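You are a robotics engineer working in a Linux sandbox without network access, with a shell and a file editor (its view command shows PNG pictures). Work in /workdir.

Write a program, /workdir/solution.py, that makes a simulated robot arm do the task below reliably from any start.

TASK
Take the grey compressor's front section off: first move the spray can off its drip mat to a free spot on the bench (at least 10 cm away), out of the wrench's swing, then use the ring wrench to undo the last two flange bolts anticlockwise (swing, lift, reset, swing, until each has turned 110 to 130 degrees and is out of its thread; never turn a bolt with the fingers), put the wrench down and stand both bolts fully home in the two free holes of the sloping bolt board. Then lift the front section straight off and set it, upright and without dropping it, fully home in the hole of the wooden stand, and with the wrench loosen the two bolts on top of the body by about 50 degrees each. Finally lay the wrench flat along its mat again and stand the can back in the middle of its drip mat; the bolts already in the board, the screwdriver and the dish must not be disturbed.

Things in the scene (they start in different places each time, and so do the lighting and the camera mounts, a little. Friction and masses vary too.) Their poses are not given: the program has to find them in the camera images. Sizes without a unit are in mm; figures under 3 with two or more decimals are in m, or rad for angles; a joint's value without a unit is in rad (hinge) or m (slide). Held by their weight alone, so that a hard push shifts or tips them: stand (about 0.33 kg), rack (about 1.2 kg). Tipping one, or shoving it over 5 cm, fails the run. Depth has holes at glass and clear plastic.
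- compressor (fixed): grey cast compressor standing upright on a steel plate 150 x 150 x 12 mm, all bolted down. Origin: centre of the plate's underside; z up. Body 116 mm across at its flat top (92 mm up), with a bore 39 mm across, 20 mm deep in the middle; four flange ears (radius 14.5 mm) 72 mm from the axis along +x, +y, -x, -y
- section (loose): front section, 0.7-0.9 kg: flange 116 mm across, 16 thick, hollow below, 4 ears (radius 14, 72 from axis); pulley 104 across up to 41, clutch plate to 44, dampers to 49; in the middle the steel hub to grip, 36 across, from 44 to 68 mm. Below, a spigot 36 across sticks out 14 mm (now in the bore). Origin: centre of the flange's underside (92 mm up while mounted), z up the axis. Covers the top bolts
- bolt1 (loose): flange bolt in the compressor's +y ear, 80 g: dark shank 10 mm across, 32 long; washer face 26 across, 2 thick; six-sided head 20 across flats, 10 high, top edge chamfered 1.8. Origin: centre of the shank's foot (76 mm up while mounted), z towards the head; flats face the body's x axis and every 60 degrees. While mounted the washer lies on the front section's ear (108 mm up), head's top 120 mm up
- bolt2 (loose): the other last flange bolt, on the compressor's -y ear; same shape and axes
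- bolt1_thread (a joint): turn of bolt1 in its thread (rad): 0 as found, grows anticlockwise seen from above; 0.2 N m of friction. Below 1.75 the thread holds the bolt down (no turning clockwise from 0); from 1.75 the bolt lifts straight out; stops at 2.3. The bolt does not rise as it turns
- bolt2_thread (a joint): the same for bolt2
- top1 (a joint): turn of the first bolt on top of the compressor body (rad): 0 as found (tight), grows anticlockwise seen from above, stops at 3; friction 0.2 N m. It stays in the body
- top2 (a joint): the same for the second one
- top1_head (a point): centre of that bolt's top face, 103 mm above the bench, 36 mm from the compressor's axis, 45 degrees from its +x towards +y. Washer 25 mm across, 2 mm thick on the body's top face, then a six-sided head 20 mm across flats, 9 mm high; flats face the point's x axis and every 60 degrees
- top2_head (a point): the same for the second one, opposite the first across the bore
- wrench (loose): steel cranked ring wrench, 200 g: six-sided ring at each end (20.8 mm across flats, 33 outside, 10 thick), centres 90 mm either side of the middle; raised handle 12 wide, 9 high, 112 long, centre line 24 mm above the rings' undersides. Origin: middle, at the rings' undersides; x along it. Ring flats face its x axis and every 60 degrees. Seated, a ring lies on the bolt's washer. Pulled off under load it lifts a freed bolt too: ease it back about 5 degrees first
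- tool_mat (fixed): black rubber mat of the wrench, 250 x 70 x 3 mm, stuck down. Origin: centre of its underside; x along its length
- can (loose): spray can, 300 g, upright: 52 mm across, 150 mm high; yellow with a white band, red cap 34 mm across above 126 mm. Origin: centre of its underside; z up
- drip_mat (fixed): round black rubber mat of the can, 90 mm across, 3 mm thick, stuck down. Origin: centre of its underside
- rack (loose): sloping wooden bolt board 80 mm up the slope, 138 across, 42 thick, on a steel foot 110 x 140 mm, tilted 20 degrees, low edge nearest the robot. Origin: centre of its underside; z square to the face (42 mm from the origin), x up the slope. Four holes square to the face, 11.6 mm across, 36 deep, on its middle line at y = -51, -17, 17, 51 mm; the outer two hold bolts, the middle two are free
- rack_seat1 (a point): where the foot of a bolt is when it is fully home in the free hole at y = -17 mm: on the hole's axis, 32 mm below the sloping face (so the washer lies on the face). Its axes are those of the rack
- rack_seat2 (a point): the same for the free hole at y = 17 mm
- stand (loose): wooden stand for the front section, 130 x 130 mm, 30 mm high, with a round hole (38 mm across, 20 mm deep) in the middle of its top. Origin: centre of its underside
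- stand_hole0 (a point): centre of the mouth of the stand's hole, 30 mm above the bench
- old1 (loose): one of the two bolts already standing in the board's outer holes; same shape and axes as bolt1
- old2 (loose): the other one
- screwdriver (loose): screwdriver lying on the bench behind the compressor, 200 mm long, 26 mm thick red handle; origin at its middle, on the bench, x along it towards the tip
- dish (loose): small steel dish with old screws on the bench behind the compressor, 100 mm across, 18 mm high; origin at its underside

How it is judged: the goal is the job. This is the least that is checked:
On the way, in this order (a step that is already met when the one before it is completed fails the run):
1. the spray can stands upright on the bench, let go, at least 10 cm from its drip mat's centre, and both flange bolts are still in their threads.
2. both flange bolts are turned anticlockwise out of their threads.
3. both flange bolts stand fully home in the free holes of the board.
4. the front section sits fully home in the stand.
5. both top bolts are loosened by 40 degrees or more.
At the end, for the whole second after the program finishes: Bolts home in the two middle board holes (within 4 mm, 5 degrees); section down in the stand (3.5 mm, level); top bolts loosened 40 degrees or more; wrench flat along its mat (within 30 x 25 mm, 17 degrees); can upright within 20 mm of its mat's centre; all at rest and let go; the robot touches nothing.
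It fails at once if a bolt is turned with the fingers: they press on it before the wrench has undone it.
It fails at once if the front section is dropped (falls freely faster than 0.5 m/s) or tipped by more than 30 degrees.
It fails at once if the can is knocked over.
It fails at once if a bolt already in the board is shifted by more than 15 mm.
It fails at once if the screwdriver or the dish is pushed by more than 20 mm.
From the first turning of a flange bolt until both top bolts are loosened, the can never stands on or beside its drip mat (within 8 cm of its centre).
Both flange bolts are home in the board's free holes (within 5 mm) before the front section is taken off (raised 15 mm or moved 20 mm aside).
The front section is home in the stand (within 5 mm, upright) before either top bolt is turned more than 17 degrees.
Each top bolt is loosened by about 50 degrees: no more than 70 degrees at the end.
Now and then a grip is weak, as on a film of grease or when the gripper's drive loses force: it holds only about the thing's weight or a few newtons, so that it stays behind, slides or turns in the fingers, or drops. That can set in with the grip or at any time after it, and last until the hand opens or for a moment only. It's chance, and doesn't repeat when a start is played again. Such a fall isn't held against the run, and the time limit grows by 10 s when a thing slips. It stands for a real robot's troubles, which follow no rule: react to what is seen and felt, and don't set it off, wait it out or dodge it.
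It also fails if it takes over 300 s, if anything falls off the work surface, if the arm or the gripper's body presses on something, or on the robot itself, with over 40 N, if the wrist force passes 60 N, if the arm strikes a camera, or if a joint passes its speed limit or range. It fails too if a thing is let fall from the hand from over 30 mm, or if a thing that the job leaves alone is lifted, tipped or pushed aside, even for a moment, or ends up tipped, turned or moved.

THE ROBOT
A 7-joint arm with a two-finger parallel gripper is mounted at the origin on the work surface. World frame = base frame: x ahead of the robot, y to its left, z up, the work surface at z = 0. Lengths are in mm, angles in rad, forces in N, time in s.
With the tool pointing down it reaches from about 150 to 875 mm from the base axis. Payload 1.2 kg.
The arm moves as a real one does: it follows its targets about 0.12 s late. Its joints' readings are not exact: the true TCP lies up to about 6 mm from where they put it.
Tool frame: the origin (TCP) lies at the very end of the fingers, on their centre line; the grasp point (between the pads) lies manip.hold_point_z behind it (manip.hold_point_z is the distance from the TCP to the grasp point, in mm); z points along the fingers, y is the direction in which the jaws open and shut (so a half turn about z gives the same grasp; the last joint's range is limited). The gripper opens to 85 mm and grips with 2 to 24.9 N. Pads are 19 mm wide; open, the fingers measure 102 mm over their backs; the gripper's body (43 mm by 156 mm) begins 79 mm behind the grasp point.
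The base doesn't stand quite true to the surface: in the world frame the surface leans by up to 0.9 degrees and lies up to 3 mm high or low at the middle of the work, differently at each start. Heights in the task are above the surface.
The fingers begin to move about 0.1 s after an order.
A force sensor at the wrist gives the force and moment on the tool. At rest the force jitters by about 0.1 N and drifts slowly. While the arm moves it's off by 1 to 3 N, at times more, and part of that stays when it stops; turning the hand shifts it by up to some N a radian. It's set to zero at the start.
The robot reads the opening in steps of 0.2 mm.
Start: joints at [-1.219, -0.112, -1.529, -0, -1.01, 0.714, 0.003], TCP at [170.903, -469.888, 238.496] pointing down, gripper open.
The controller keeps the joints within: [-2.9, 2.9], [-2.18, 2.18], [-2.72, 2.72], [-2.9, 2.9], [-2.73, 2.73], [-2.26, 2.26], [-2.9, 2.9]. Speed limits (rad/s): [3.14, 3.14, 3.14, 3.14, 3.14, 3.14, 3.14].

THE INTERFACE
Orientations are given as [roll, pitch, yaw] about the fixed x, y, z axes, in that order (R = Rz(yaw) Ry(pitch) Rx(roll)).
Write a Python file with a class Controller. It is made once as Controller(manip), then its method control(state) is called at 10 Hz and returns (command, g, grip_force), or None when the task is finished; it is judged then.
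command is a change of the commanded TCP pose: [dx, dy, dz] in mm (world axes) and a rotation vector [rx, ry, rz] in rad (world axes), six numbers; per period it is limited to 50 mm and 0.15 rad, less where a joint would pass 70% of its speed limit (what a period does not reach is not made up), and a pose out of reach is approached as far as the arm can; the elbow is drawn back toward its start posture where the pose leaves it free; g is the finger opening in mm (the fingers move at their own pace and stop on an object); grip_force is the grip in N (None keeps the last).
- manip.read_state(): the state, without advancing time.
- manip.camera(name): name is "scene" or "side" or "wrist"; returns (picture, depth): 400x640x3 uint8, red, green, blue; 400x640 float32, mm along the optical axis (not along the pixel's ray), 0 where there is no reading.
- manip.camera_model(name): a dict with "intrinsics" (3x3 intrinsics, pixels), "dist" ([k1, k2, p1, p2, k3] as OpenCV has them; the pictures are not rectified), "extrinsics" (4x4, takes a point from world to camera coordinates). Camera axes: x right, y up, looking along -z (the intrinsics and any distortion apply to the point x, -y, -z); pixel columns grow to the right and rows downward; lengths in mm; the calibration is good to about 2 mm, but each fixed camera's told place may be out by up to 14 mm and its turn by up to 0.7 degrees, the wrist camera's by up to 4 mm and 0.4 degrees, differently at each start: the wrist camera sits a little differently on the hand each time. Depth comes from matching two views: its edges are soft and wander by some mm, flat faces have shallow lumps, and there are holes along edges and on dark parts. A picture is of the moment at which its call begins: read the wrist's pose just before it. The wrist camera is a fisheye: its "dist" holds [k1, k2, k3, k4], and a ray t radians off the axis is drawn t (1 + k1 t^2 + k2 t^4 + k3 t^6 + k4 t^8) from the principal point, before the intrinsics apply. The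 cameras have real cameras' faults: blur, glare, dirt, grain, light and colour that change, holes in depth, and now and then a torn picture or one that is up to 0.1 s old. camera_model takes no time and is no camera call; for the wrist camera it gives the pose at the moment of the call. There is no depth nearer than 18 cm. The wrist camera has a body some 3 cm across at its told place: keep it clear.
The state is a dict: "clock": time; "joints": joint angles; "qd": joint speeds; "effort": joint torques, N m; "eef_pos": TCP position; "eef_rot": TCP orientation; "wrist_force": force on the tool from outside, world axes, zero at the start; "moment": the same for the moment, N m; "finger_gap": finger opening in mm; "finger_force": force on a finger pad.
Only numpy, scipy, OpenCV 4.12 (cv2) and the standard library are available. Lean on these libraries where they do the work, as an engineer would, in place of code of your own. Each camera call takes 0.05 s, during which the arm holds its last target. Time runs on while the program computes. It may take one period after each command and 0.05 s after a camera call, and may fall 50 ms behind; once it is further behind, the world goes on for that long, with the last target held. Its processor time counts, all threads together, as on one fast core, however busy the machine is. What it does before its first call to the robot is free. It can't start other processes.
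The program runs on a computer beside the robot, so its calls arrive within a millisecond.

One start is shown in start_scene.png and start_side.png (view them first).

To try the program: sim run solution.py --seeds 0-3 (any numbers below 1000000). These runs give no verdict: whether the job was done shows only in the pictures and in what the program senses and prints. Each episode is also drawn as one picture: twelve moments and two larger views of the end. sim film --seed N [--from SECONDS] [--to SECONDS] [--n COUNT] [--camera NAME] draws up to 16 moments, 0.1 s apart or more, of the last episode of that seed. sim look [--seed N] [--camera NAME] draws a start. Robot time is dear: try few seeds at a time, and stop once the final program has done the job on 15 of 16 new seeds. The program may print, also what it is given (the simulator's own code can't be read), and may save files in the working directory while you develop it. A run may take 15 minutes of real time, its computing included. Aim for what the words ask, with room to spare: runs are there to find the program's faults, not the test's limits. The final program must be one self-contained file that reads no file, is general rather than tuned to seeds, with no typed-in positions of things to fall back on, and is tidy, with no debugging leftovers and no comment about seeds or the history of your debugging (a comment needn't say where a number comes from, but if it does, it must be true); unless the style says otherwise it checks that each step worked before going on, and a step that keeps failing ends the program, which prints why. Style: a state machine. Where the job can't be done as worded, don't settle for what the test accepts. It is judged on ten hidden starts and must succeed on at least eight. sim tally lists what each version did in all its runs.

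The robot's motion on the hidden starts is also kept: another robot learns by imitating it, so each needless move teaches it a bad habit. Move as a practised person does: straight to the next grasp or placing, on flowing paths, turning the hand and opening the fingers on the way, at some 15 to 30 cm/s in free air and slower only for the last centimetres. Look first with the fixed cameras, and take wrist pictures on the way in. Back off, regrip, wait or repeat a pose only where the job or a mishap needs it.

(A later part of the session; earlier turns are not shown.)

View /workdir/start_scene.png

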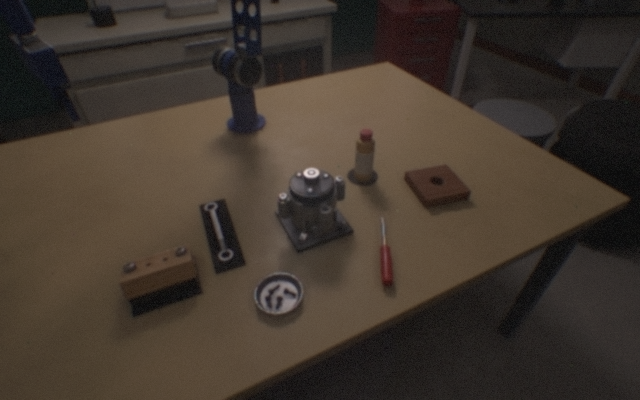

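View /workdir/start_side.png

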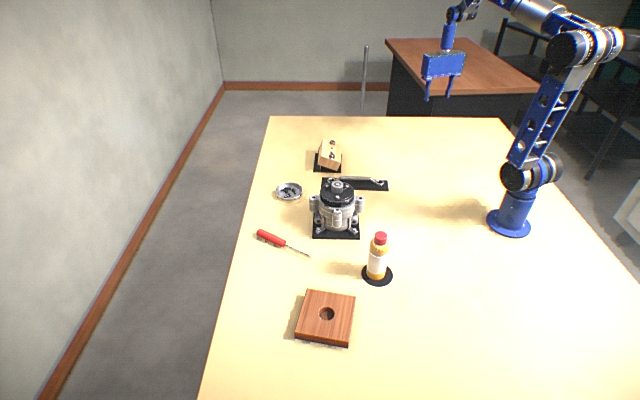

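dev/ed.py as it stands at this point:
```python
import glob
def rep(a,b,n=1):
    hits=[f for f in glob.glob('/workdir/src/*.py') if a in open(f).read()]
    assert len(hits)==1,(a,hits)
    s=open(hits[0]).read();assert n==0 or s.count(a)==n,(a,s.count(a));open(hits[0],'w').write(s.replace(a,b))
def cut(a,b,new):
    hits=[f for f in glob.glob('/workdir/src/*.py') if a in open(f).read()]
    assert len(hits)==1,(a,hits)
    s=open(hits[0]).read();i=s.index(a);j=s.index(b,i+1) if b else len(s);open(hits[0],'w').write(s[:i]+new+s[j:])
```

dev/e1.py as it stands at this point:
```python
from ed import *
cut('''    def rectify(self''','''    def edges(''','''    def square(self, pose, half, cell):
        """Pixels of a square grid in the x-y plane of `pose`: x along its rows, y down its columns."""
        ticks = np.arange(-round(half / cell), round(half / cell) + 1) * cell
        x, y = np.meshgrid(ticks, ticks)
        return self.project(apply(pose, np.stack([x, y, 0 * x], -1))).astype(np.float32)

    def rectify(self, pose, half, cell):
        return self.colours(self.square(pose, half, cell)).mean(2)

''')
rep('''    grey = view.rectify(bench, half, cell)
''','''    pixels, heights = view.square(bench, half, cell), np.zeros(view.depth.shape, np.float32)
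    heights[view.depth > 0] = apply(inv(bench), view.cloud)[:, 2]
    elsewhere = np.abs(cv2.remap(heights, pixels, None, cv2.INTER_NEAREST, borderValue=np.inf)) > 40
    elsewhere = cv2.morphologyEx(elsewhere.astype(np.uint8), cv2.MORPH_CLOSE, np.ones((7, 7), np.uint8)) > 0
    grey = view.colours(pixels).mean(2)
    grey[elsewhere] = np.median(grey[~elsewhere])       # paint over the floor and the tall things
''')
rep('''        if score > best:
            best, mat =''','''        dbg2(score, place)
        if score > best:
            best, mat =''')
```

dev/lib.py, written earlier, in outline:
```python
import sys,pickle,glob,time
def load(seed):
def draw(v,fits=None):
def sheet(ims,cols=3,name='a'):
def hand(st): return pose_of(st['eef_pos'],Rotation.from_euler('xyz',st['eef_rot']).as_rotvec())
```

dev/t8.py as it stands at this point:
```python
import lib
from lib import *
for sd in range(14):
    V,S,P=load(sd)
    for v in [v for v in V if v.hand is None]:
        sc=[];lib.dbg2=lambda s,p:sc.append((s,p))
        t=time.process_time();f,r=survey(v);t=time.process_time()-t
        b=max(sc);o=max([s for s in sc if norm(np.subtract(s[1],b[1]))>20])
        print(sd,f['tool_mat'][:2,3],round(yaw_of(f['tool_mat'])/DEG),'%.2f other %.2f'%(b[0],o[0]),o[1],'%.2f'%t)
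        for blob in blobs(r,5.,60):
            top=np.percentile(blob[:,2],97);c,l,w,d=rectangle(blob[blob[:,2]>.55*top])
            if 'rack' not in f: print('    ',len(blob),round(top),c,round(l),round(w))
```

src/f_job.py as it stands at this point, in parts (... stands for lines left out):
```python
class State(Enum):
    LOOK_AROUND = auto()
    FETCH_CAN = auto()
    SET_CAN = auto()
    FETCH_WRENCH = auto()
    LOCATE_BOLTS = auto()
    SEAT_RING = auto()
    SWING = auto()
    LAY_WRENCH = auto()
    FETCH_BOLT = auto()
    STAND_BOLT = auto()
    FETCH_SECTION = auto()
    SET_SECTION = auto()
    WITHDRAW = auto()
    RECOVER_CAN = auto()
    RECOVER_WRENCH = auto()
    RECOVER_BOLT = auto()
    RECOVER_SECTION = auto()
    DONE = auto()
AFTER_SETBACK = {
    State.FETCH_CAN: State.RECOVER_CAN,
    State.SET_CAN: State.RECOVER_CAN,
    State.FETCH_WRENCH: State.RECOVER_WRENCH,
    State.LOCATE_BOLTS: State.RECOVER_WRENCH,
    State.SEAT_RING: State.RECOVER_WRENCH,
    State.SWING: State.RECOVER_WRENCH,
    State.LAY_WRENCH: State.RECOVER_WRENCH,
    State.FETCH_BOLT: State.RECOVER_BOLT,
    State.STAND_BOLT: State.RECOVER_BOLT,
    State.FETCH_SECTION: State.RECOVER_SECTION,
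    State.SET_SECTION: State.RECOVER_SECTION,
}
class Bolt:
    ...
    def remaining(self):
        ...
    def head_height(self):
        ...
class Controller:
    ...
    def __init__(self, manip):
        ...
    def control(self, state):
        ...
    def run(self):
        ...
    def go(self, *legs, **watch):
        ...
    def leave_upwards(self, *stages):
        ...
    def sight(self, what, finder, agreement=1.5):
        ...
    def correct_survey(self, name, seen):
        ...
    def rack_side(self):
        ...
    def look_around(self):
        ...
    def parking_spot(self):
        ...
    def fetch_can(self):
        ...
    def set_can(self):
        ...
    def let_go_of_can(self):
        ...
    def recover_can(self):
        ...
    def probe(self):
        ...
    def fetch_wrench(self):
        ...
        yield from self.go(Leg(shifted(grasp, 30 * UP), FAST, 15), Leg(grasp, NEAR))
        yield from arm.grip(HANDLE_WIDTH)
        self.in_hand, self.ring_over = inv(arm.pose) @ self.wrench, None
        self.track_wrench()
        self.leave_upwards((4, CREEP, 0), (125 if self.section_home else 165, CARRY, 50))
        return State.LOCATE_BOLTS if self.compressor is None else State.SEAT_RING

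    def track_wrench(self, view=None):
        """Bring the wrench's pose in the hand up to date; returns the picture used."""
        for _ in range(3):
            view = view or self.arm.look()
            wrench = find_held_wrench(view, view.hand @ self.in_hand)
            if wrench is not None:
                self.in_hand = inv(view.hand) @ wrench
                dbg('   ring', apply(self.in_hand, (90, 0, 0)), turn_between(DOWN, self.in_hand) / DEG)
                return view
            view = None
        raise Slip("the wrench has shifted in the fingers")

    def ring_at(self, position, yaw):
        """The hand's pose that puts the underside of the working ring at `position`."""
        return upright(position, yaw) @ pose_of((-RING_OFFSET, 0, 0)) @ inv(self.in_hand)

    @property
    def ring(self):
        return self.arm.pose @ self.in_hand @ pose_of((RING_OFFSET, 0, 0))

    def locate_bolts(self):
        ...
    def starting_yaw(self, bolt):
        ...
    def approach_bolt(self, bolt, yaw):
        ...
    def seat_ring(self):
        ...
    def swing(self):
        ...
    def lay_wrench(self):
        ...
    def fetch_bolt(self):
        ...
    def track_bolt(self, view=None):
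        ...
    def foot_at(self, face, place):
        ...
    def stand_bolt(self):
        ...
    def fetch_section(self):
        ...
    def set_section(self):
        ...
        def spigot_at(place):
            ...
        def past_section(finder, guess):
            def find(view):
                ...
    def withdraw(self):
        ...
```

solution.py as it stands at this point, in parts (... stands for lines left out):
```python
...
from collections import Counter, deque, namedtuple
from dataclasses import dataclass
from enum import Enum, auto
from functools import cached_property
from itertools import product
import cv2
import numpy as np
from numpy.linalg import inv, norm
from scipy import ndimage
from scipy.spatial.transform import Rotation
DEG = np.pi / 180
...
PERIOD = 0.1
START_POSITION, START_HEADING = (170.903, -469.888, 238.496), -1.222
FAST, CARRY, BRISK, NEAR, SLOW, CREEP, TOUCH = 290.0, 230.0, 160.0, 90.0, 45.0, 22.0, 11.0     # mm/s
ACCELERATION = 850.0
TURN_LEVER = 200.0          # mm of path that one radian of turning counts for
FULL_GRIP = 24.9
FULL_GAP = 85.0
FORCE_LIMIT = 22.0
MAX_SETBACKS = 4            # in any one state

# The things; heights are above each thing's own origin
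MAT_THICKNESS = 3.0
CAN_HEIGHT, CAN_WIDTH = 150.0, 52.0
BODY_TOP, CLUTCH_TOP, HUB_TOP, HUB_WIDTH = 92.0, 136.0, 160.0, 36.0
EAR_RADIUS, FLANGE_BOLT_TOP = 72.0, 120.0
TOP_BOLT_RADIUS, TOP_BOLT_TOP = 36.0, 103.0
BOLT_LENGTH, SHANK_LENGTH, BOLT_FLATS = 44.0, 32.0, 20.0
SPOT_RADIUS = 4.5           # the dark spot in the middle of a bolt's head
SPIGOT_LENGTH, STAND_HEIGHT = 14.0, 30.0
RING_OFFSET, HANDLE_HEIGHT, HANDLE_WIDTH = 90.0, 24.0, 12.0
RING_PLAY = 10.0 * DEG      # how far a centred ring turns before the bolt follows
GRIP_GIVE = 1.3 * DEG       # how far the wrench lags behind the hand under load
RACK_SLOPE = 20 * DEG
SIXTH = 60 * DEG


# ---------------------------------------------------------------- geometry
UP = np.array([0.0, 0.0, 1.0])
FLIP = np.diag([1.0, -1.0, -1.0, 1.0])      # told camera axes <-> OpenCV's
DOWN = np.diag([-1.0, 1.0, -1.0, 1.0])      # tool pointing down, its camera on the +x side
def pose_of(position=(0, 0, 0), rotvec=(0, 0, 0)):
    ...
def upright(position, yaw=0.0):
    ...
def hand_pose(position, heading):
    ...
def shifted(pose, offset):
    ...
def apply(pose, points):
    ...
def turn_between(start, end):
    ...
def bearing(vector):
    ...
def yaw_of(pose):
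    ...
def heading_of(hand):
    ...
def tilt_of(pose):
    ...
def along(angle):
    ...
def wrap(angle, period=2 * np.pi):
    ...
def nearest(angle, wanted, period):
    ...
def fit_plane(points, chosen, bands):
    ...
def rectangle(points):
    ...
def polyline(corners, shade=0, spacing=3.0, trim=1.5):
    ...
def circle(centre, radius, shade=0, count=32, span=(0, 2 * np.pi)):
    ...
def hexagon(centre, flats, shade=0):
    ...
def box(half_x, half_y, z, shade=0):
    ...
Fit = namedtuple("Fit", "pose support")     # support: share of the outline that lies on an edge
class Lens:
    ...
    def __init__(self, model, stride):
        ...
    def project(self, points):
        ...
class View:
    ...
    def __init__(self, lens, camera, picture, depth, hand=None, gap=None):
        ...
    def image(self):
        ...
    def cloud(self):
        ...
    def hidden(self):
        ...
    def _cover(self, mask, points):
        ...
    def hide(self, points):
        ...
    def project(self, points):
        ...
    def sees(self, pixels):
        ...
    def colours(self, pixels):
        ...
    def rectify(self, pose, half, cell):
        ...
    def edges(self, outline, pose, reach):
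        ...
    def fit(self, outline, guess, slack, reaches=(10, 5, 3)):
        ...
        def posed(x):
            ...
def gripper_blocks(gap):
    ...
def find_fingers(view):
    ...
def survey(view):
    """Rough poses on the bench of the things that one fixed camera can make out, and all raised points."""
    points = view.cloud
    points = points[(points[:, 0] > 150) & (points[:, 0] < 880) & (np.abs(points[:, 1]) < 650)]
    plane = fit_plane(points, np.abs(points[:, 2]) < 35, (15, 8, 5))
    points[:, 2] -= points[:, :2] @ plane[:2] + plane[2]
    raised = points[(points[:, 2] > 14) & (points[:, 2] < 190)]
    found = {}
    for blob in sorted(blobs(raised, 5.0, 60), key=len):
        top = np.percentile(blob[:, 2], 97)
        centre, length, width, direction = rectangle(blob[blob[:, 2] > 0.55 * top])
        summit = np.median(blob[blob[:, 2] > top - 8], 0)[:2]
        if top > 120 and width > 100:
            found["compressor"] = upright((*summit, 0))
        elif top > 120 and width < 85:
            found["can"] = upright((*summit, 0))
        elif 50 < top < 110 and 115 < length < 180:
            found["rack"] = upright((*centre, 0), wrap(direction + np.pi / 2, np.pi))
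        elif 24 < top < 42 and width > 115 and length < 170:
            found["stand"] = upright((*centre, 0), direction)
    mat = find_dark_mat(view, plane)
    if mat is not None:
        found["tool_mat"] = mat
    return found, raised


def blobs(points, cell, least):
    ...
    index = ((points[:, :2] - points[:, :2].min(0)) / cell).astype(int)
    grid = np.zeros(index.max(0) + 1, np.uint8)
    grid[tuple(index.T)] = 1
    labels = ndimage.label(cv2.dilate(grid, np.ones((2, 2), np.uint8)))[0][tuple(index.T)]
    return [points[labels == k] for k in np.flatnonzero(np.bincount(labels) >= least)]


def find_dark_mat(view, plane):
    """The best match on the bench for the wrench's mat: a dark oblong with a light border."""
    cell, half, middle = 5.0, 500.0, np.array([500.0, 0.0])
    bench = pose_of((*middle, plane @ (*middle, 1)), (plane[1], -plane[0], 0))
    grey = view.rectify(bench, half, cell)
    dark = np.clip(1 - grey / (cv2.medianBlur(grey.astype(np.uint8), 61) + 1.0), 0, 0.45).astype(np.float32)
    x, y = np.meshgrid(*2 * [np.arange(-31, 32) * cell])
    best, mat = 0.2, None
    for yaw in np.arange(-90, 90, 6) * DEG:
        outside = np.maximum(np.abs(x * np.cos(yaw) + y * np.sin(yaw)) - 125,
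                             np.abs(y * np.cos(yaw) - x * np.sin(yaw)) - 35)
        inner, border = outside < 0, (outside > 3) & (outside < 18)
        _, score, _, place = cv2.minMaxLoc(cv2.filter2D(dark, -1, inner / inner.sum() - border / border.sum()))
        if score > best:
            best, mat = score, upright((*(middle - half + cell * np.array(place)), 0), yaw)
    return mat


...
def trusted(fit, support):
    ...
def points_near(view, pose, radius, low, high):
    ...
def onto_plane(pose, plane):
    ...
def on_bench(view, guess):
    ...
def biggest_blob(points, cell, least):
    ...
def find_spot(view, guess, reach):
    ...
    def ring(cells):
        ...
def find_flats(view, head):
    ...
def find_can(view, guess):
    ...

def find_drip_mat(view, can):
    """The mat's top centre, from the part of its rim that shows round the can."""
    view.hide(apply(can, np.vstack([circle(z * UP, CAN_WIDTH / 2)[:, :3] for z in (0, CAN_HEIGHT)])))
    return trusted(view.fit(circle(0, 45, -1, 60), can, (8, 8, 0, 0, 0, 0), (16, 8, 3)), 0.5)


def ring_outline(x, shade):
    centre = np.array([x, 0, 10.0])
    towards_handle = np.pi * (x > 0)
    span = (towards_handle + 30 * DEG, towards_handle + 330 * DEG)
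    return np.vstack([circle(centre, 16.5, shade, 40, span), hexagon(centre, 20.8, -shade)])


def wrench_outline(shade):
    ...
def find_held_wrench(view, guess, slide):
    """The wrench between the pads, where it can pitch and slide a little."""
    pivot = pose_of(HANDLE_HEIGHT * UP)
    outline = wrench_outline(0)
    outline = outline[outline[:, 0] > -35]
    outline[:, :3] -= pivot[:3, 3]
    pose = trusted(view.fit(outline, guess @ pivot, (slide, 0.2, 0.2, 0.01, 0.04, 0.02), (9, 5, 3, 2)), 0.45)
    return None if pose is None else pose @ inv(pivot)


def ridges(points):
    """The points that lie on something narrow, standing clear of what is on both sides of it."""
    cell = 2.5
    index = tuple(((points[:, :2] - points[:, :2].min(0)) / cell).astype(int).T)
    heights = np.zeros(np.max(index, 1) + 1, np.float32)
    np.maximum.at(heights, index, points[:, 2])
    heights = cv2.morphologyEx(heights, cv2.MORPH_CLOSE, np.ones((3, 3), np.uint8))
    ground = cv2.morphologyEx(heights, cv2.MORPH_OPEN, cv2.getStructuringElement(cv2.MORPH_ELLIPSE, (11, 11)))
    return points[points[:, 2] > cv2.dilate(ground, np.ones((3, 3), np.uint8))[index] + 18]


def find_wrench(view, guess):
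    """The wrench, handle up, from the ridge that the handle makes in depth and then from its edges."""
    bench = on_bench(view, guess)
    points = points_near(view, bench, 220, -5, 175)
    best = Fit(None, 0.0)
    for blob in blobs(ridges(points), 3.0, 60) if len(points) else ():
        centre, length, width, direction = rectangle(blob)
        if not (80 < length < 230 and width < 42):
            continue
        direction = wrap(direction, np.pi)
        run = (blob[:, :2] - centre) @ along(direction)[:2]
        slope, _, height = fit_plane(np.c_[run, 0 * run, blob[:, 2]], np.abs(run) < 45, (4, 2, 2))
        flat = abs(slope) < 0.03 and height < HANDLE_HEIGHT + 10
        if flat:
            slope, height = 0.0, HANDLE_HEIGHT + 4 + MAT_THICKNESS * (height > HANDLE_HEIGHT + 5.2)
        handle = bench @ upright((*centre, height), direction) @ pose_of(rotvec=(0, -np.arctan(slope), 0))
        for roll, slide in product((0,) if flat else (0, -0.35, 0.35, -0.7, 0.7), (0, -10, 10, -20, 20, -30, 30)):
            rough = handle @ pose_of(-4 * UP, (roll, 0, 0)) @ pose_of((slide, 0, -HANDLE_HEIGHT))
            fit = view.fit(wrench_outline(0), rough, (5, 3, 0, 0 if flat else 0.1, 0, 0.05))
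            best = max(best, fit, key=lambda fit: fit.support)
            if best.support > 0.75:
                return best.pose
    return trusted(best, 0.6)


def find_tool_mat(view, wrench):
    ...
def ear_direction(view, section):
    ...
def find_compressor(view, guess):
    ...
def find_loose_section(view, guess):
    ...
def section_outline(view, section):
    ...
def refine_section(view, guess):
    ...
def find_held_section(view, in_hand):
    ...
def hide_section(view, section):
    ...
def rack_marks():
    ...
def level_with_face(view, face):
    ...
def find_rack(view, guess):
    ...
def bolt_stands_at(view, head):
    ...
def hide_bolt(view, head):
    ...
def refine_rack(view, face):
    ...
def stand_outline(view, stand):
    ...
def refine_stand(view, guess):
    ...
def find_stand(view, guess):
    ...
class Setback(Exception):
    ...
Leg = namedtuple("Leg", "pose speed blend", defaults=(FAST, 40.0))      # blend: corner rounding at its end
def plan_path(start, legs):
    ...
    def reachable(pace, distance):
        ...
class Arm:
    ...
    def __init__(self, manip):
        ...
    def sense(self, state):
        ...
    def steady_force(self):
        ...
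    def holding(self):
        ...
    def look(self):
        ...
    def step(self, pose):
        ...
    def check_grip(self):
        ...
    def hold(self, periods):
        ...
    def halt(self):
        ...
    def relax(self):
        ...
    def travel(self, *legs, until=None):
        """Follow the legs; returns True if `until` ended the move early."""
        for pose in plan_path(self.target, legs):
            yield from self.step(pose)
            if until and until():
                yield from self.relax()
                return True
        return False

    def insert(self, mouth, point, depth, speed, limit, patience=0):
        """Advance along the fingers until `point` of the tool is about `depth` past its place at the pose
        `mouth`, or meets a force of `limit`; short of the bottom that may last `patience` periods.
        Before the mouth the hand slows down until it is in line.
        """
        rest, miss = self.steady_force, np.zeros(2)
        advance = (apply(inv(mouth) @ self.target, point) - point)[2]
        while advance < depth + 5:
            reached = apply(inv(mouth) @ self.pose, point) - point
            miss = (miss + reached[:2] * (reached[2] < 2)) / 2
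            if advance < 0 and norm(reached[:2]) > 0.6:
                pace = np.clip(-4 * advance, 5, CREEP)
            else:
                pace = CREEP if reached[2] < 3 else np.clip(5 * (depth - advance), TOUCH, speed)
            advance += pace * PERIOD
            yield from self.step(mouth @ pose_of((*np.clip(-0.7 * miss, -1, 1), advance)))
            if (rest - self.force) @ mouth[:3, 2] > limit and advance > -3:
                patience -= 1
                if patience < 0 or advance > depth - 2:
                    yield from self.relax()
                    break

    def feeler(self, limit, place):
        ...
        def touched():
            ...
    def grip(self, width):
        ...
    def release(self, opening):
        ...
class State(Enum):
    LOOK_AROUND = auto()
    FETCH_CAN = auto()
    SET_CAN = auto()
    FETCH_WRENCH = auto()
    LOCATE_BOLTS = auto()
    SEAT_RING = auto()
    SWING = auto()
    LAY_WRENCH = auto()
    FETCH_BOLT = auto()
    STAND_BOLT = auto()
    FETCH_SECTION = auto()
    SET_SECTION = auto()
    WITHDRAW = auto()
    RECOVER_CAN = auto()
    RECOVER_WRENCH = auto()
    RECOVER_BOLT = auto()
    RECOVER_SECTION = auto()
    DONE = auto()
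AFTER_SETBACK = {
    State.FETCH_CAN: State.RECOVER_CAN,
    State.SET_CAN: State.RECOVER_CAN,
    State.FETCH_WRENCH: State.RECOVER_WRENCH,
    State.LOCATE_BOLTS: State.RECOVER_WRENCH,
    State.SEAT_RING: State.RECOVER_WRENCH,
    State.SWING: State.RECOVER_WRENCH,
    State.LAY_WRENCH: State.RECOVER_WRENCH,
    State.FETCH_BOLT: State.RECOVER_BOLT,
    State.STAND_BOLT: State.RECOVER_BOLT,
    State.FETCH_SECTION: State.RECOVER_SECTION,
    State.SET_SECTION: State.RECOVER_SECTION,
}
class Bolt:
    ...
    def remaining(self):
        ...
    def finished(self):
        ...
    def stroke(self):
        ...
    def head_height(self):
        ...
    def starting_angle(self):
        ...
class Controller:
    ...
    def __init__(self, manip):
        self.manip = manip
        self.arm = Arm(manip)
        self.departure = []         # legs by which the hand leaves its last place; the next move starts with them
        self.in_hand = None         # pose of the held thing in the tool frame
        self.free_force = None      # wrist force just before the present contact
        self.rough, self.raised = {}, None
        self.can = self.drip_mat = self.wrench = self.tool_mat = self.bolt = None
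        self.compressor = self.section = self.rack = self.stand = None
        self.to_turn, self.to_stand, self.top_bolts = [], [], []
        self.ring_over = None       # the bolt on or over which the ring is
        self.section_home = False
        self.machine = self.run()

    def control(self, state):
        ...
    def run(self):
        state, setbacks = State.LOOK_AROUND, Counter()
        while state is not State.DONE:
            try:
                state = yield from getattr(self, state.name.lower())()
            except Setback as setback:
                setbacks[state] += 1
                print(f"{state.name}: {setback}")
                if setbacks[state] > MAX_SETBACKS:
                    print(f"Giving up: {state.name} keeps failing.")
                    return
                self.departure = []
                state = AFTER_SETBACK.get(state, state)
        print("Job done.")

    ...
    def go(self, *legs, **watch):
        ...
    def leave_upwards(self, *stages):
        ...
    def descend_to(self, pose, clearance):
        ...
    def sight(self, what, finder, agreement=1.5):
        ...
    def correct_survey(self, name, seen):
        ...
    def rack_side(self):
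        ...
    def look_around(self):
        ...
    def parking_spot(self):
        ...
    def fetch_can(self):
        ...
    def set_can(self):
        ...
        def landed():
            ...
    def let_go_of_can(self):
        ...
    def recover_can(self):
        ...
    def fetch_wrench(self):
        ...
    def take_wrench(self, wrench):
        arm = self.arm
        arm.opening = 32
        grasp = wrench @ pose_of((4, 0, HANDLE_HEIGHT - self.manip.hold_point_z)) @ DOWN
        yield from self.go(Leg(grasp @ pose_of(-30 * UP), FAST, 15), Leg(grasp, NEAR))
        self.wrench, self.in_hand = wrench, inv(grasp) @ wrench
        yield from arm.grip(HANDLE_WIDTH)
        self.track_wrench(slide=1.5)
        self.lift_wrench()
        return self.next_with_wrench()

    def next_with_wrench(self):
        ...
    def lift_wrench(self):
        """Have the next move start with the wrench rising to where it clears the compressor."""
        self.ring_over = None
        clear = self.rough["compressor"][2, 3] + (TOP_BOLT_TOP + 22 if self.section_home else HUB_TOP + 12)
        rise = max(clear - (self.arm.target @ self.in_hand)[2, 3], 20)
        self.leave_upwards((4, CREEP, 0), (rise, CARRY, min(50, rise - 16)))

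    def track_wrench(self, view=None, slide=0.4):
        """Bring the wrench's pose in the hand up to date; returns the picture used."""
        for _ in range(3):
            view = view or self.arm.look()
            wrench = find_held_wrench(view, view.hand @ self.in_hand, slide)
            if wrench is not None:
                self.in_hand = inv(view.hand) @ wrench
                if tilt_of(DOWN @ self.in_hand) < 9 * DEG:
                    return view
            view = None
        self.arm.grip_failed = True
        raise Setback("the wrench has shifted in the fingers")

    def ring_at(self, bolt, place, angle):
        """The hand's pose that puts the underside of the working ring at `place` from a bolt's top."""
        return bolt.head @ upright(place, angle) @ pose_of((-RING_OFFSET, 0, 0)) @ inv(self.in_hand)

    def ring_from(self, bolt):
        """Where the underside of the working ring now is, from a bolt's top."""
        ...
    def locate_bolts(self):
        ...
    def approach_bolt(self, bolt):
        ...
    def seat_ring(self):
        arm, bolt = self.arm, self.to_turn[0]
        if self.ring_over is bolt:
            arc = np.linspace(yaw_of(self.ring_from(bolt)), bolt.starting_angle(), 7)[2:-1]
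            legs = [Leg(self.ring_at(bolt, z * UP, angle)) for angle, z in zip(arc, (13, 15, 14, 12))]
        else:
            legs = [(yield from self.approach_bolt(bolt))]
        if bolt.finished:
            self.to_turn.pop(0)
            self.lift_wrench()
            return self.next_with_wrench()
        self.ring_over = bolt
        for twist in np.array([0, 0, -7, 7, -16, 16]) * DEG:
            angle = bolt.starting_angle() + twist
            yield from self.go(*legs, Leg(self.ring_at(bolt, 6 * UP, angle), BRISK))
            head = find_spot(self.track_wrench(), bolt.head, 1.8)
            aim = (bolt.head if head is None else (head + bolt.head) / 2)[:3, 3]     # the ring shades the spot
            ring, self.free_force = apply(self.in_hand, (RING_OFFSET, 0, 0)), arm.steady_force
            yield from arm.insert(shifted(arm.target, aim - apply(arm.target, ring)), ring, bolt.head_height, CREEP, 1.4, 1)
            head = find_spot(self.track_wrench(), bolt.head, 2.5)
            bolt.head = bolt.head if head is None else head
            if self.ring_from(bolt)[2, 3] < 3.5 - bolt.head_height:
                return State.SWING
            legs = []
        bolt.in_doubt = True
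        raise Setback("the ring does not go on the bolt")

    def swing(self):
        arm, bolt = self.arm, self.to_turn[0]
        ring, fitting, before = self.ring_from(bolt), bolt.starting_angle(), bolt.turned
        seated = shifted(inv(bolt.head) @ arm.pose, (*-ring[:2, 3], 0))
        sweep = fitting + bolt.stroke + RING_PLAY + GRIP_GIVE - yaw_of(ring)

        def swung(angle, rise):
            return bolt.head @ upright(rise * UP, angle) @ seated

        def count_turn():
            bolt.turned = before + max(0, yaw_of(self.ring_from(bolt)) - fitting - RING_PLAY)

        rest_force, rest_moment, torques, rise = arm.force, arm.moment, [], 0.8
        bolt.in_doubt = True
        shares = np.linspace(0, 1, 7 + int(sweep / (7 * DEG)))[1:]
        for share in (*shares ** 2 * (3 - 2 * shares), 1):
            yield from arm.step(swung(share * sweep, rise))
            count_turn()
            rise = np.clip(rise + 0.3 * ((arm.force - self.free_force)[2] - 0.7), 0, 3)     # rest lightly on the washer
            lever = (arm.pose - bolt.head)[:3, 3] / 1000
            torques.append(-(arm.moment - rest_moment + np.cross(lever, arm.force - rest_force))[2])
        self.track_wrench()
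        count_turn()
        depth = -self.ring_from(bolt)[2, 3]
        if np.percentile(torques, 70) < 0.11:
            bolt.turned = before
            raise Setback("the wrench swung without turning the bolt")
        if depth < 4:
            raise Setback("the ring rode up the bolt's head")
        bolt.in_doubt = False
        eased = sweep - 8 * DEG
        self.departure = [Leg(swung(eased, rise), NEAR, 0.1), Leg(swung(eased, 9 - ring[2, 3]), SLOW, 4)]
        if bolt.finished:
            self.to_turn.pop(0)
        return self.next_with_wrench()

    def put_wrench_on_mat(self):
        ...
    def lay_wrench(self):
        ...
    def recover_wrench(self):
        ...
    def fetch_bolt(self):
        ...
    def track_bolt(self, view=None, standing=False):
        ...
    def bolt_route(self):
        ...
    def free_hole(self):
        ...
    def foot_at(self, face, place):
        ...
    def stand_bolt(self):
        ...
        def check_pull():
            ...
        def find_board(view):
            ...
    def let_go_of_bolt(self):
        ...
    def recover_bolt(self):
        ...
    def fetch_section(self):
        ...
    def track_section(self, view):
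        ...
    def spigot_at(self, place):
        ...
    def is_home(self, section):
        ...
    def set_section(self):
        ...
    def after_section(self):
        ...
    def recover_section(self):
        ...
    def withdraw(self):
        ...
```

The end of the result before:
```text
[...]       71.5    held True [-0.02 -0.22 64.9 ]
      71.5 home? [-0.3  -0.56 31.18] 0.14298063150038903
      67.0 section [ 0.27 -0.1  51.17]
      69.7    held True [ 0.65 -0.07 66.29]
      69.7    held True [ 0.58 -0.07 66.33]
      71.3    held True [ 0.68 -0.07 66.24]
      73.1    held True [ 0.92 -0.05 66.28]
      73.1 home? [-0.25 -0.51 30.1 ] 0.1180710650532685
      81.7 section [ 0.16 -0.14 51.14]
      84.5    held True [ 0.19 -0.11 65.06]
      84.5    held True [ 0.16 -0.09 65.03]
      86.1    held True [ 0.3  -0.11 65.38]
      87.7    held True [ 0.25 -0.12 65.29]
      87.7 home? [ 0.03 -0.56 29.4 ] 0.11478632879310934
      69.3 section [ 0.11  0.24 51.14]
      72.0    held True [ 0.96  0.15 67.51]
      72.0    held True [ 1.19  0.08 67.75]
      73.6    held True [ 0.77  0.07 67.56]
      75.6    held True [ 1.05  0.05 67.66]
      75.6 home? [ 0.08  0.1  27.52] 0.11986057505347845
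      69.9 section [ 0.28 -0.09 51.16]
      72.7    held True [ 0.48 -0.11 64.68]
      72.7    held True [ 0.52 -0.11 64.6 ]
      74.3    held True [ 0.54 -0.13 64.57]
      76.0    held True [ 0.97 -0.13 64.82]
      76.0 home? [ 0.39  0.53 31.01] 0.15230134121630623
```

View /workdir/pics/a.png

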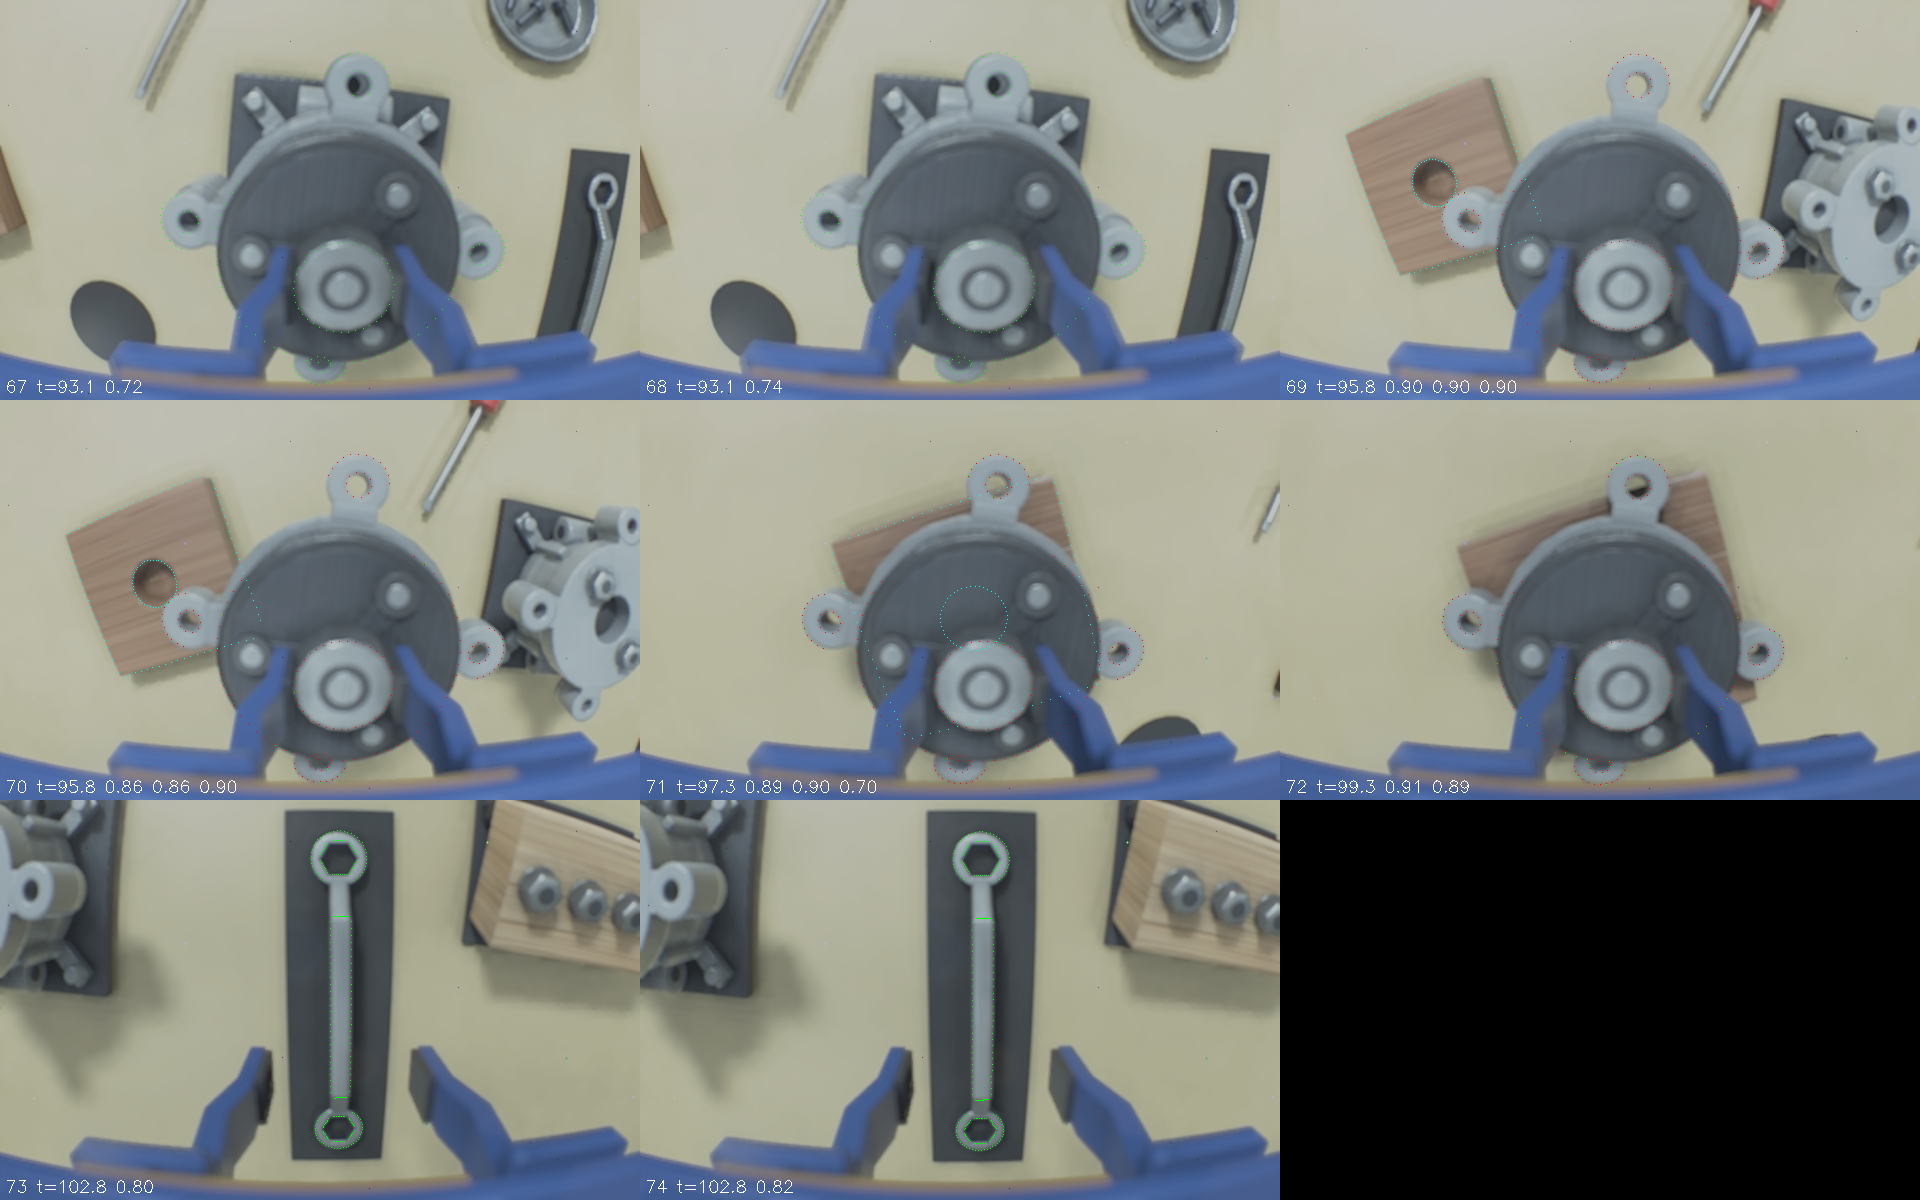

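```bash
cd /workdir; cat > dev/e1.py <<'E'
from ed import *
rep("115 < length < 180:","115 < length < 200:")
rep("mat = find_dark_mat(view, plane)","mat = find_dark_mat(view, plane, found.values())")
rep("def find_dark_mat(view, plane):","def find_dark_mat(view, plane, others):")
rep('''    x, y = np.meshgrid(*2 * [np.arange(-31''','''    for other in others:                                # and over their feet and shadows
        cv2.circle(dark, np.rint((other[:2, 3] - middle + half) / cell).astype(int), round(90 / cell), 0, cv2.FILLED)
    x, y = np.meshgrid(*2 * [np.arange(-31''')
cut("def ring_outline(","def ridges(",'''def ring_outline(x):
    centre = np.array([x, 0, 10.0])
    towards_handle = np.pi * (x > 0)
    span = (towards_handle + 30 * DEG, towards_handle + 330 * DEG)
    return np.vstack([circle(centre, 16.5, 0, 40, span), hexagon(centre, 20.8)])


def wrench_outline():
    sides = [polyline([(54 * s, 6 * s, 26), (-54 * s, 6 * s, 26)], 0, 4.0) for s in (1, -1)]
    return np.vstack([ring_outline(RING_OFFSET), ring_outline(-RING_OFFSET), *sides])


def fit_held_wrench(view, in_hand, slack):
    """The wrench's pose in the tool frame; `slack` is along and about its axes where the pads hold it."""
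    pads = pose_of(HANDLE_GRIP)
    outline = wrench_outline()
    outline = outline[outline[:, 0] > -35]
    outline[:, :3] -= HANDLE_GRIP
    pose = trusted(view.fit(outline, view.hand @ in_hand @ pads, slack, (9, 5, 3, 2)), 0.4)
    return None if pose is None else inv(view.hand) @ pose @ inv(pads)


def pitch_in_hand(as_gripped, in_hand):
    return turn_between(np.eye(4), inv(as_gripped) @ in_hand)[1]


def find_held_wrench(view, as_gripped, in_hand):
    """The wrench's pose in the tool frame. Its pitch about the pads stays; any other give springs back."""
    pitched = pose_of(HANDLE_GRIP, (0, pitch_in_hand(as_gripped, in_hand), 0)) @ inv(pose_of(HANDLE_GRIP))
    return fit_held_wrench(view, as_gripped @ pitched, (0.1, 0.2, 0, 0, 0.04, 0.02))


''')
rep("wrench_outline(0)","wrench_outline()",0)
rep("RING_PLAY = ","HANDLE_GRIP = (4.0, 0.0, HANDLE_HEIGHT)\nRING_PLAY = ")
cut("        grasp = wrench @ pose_of((4, 0,","        self.lift_wrench()",'''        grasp = wrench @ pose_of(HANDLE_GRIP - self.manip.hold_point_z * UP) @ DOWN
        yield from self.go(Leg(grasp @ pose_of(-30 * UP), FAST, 15), Leg(grasp, NEAR))
        self.wrench, self.in_hand = wrench, inv(grasp) @ wrench
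        yield from arm.grip(HANDLE_WIDTH)
        slack = (1.5, 0.3, 0, 0, 0, 0.02)
        self.in_hand, _ = yield from self.sight("wrench", lambda view: fit_held_wrench(view, self.in_hand, slack), 0.4)
        self.as_gripped = self.in_hand
''')
rep('''        self.free_force = None ''','''        self.as_gripped = None      # the same for the wrench, before it was lifted
        self.free_force = None ''')
cut("    def track_wrench(","    def ring_at(",'''    def track_wrench(self, view=None):
        """Bring the wrench's pose in the hand up to date; returns the picture used."""
        for _ in range(3):
            view = view or self.arm.look()
            in_hand = find_held_wrench(view, self.as_gripped, self.in_hand)
            if in_hand is not None:
                self.in_hand = in_hand
                dbg('   ring', apply(self.in_hand, (90, 0, 0)), turn_between(DOWN, self.in_hand) / DEG)
                if abs(pitch_in_hand(self.as_gripped, in_hand)) < 8 * DEG:
                    return view
            view = None
        self.arm.grip_failed = True
        raise Setback("the wrench has shifted in the fingers")

''')
rep('''            legs = []
        bolt.in_doubt = True
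''','''            if abs(pitch_in_hand(self.as_gripped, self.in_hand)) > 6 * DEG:
                break
            legs = []
        bolt.in_doubt = arm.grip_failed = True
''')
rep("        while advance < depth + 5:","        while advance < depth + 3:")
rep("if advance < 0 and norm(reached[:2]) > 0.6:","if advance < 1 and norm(reached[:2]) > 0.6:")
rep('''                    yield from self.relax()
                    break

    def feeler''','''                    break
        yield from self.relax()

    def feeler''')
rep("            ring, self.free_force = apply(self.in_hand, (RING_OFFSET, 0, 0)), arm.steady_force\n",
"            ring = apply(self.in_hand, (RING_OFFSET, 0, 0))\n            self.free_force, self.free_moment = arm.steady_force, arm.moment\n")
rep("        self.free_force = None      # wrist force just","        self.free_force = self.free_moment = None       # at the wrist, just")
rep("rest_force, rest_moment, torques, rise = arm.force, arm.moment, [], 0.8","torques, rise = [], 1.3")
rep('''            lever = (arm.pose - bolt.head)[:3, 3] / 1000
            torques.append(-(arm.moment - rest_moment + np.cross(lever, arm.force - rest_force))[2])
''','''            couple = (self.free_moment - arm.moment)[2]
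            leverage = np.cross((arm.pose - bolt.head)[:3, 3] / 1000, self.free_force - arm.force)[2]
            torques.append(couple + max(leverage, 0) / 2)       # the force is the less certain reading
''')
rep("if np.percentile(torques, 70) < 0.11:","if np.percentile(torques, 70) < 0.09:")
cut("        state, setbacks = State","                self.departure = []",'''        state, setbacks = State.LOOK_AROUND, Counter()
        while state is not State.DONE:
            try:
                state = yield from getattr(self, state.name.lower())()
            except Setback as setback:
                step = state, len(self.to_turn), len(self.to_stand), self.section_home
                setbacks[step] += 1
                print(f"{state.name}: {setback}")
                if setbacks[step] > MAX_SETBACKS:
                    print(f"Giving up: {state.name} keeps failing ({setback}).")
                    return
''')
rep("# in any one state","# in any one step")
E
python3 dev/e1.py
cat > dev/t11.py <<'E'
from lib import *
ims=[]
for sd in (6,7,8,9,10,11,13):
    V,S,P=load(sd);last=-9
    for t,m in P:
        if m.startswith('bolt [') and t>last+6:
            last=t;v=[v for v in V if abs(v.t-t)<.01][-1];h=v.fits[-1][2]
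            im=v.colours(v.square(h,16,.1))[...,::-1];im=cv2.normalize(im,None,0,255,cv2.NORM_MINMAX).astype('u1').copy()
            c=(160+115.5*along((30+60*np.arange(6))*DEG)[:,:2]).astype('i4')
            for p in c: cv2.circle(im,p,2,(0,255,0),-1)
            ims.append(cv2.putText(im,'%d %.0f'%(sd,float(m.split()[-1])),(5,20),0,.7,(0,0,255),2))
sheet(ims,5)
E
python3 dev/t11.py; sed -i 's/sc=\[\];lib.dbg2.*/pass/; /b=max(sc)/d; s/,.%.2f other.*/)/; /for blob/,$d' dev/t8.py; python3 dev/t8.py | tr '\n' ';'
```

View /workdir/pics/a.png

```text
0 [ 525. -205.] 0;1 [ 525. -220.] -6;1 [ 515. -220.] -6;2 [ 510. -200.] 0;3 [485. 210.] 0;4 [ 515. -215.] 0;4 [ 520. -235.] -6;5 [ 510. -230.] 6;5 [ 510. -215.] 0;6 [485. 210.] 6;7 [ 475. -200.] 0;8 [475. 205.] 0;9 [ 530. -220.] -6;9 [ 545. -220.] -6;10 [ 505. -205.] -6;11 [ 495. -215.] 0;12 [460. 210.] -6;13 [ 500. -220.] 0;
```

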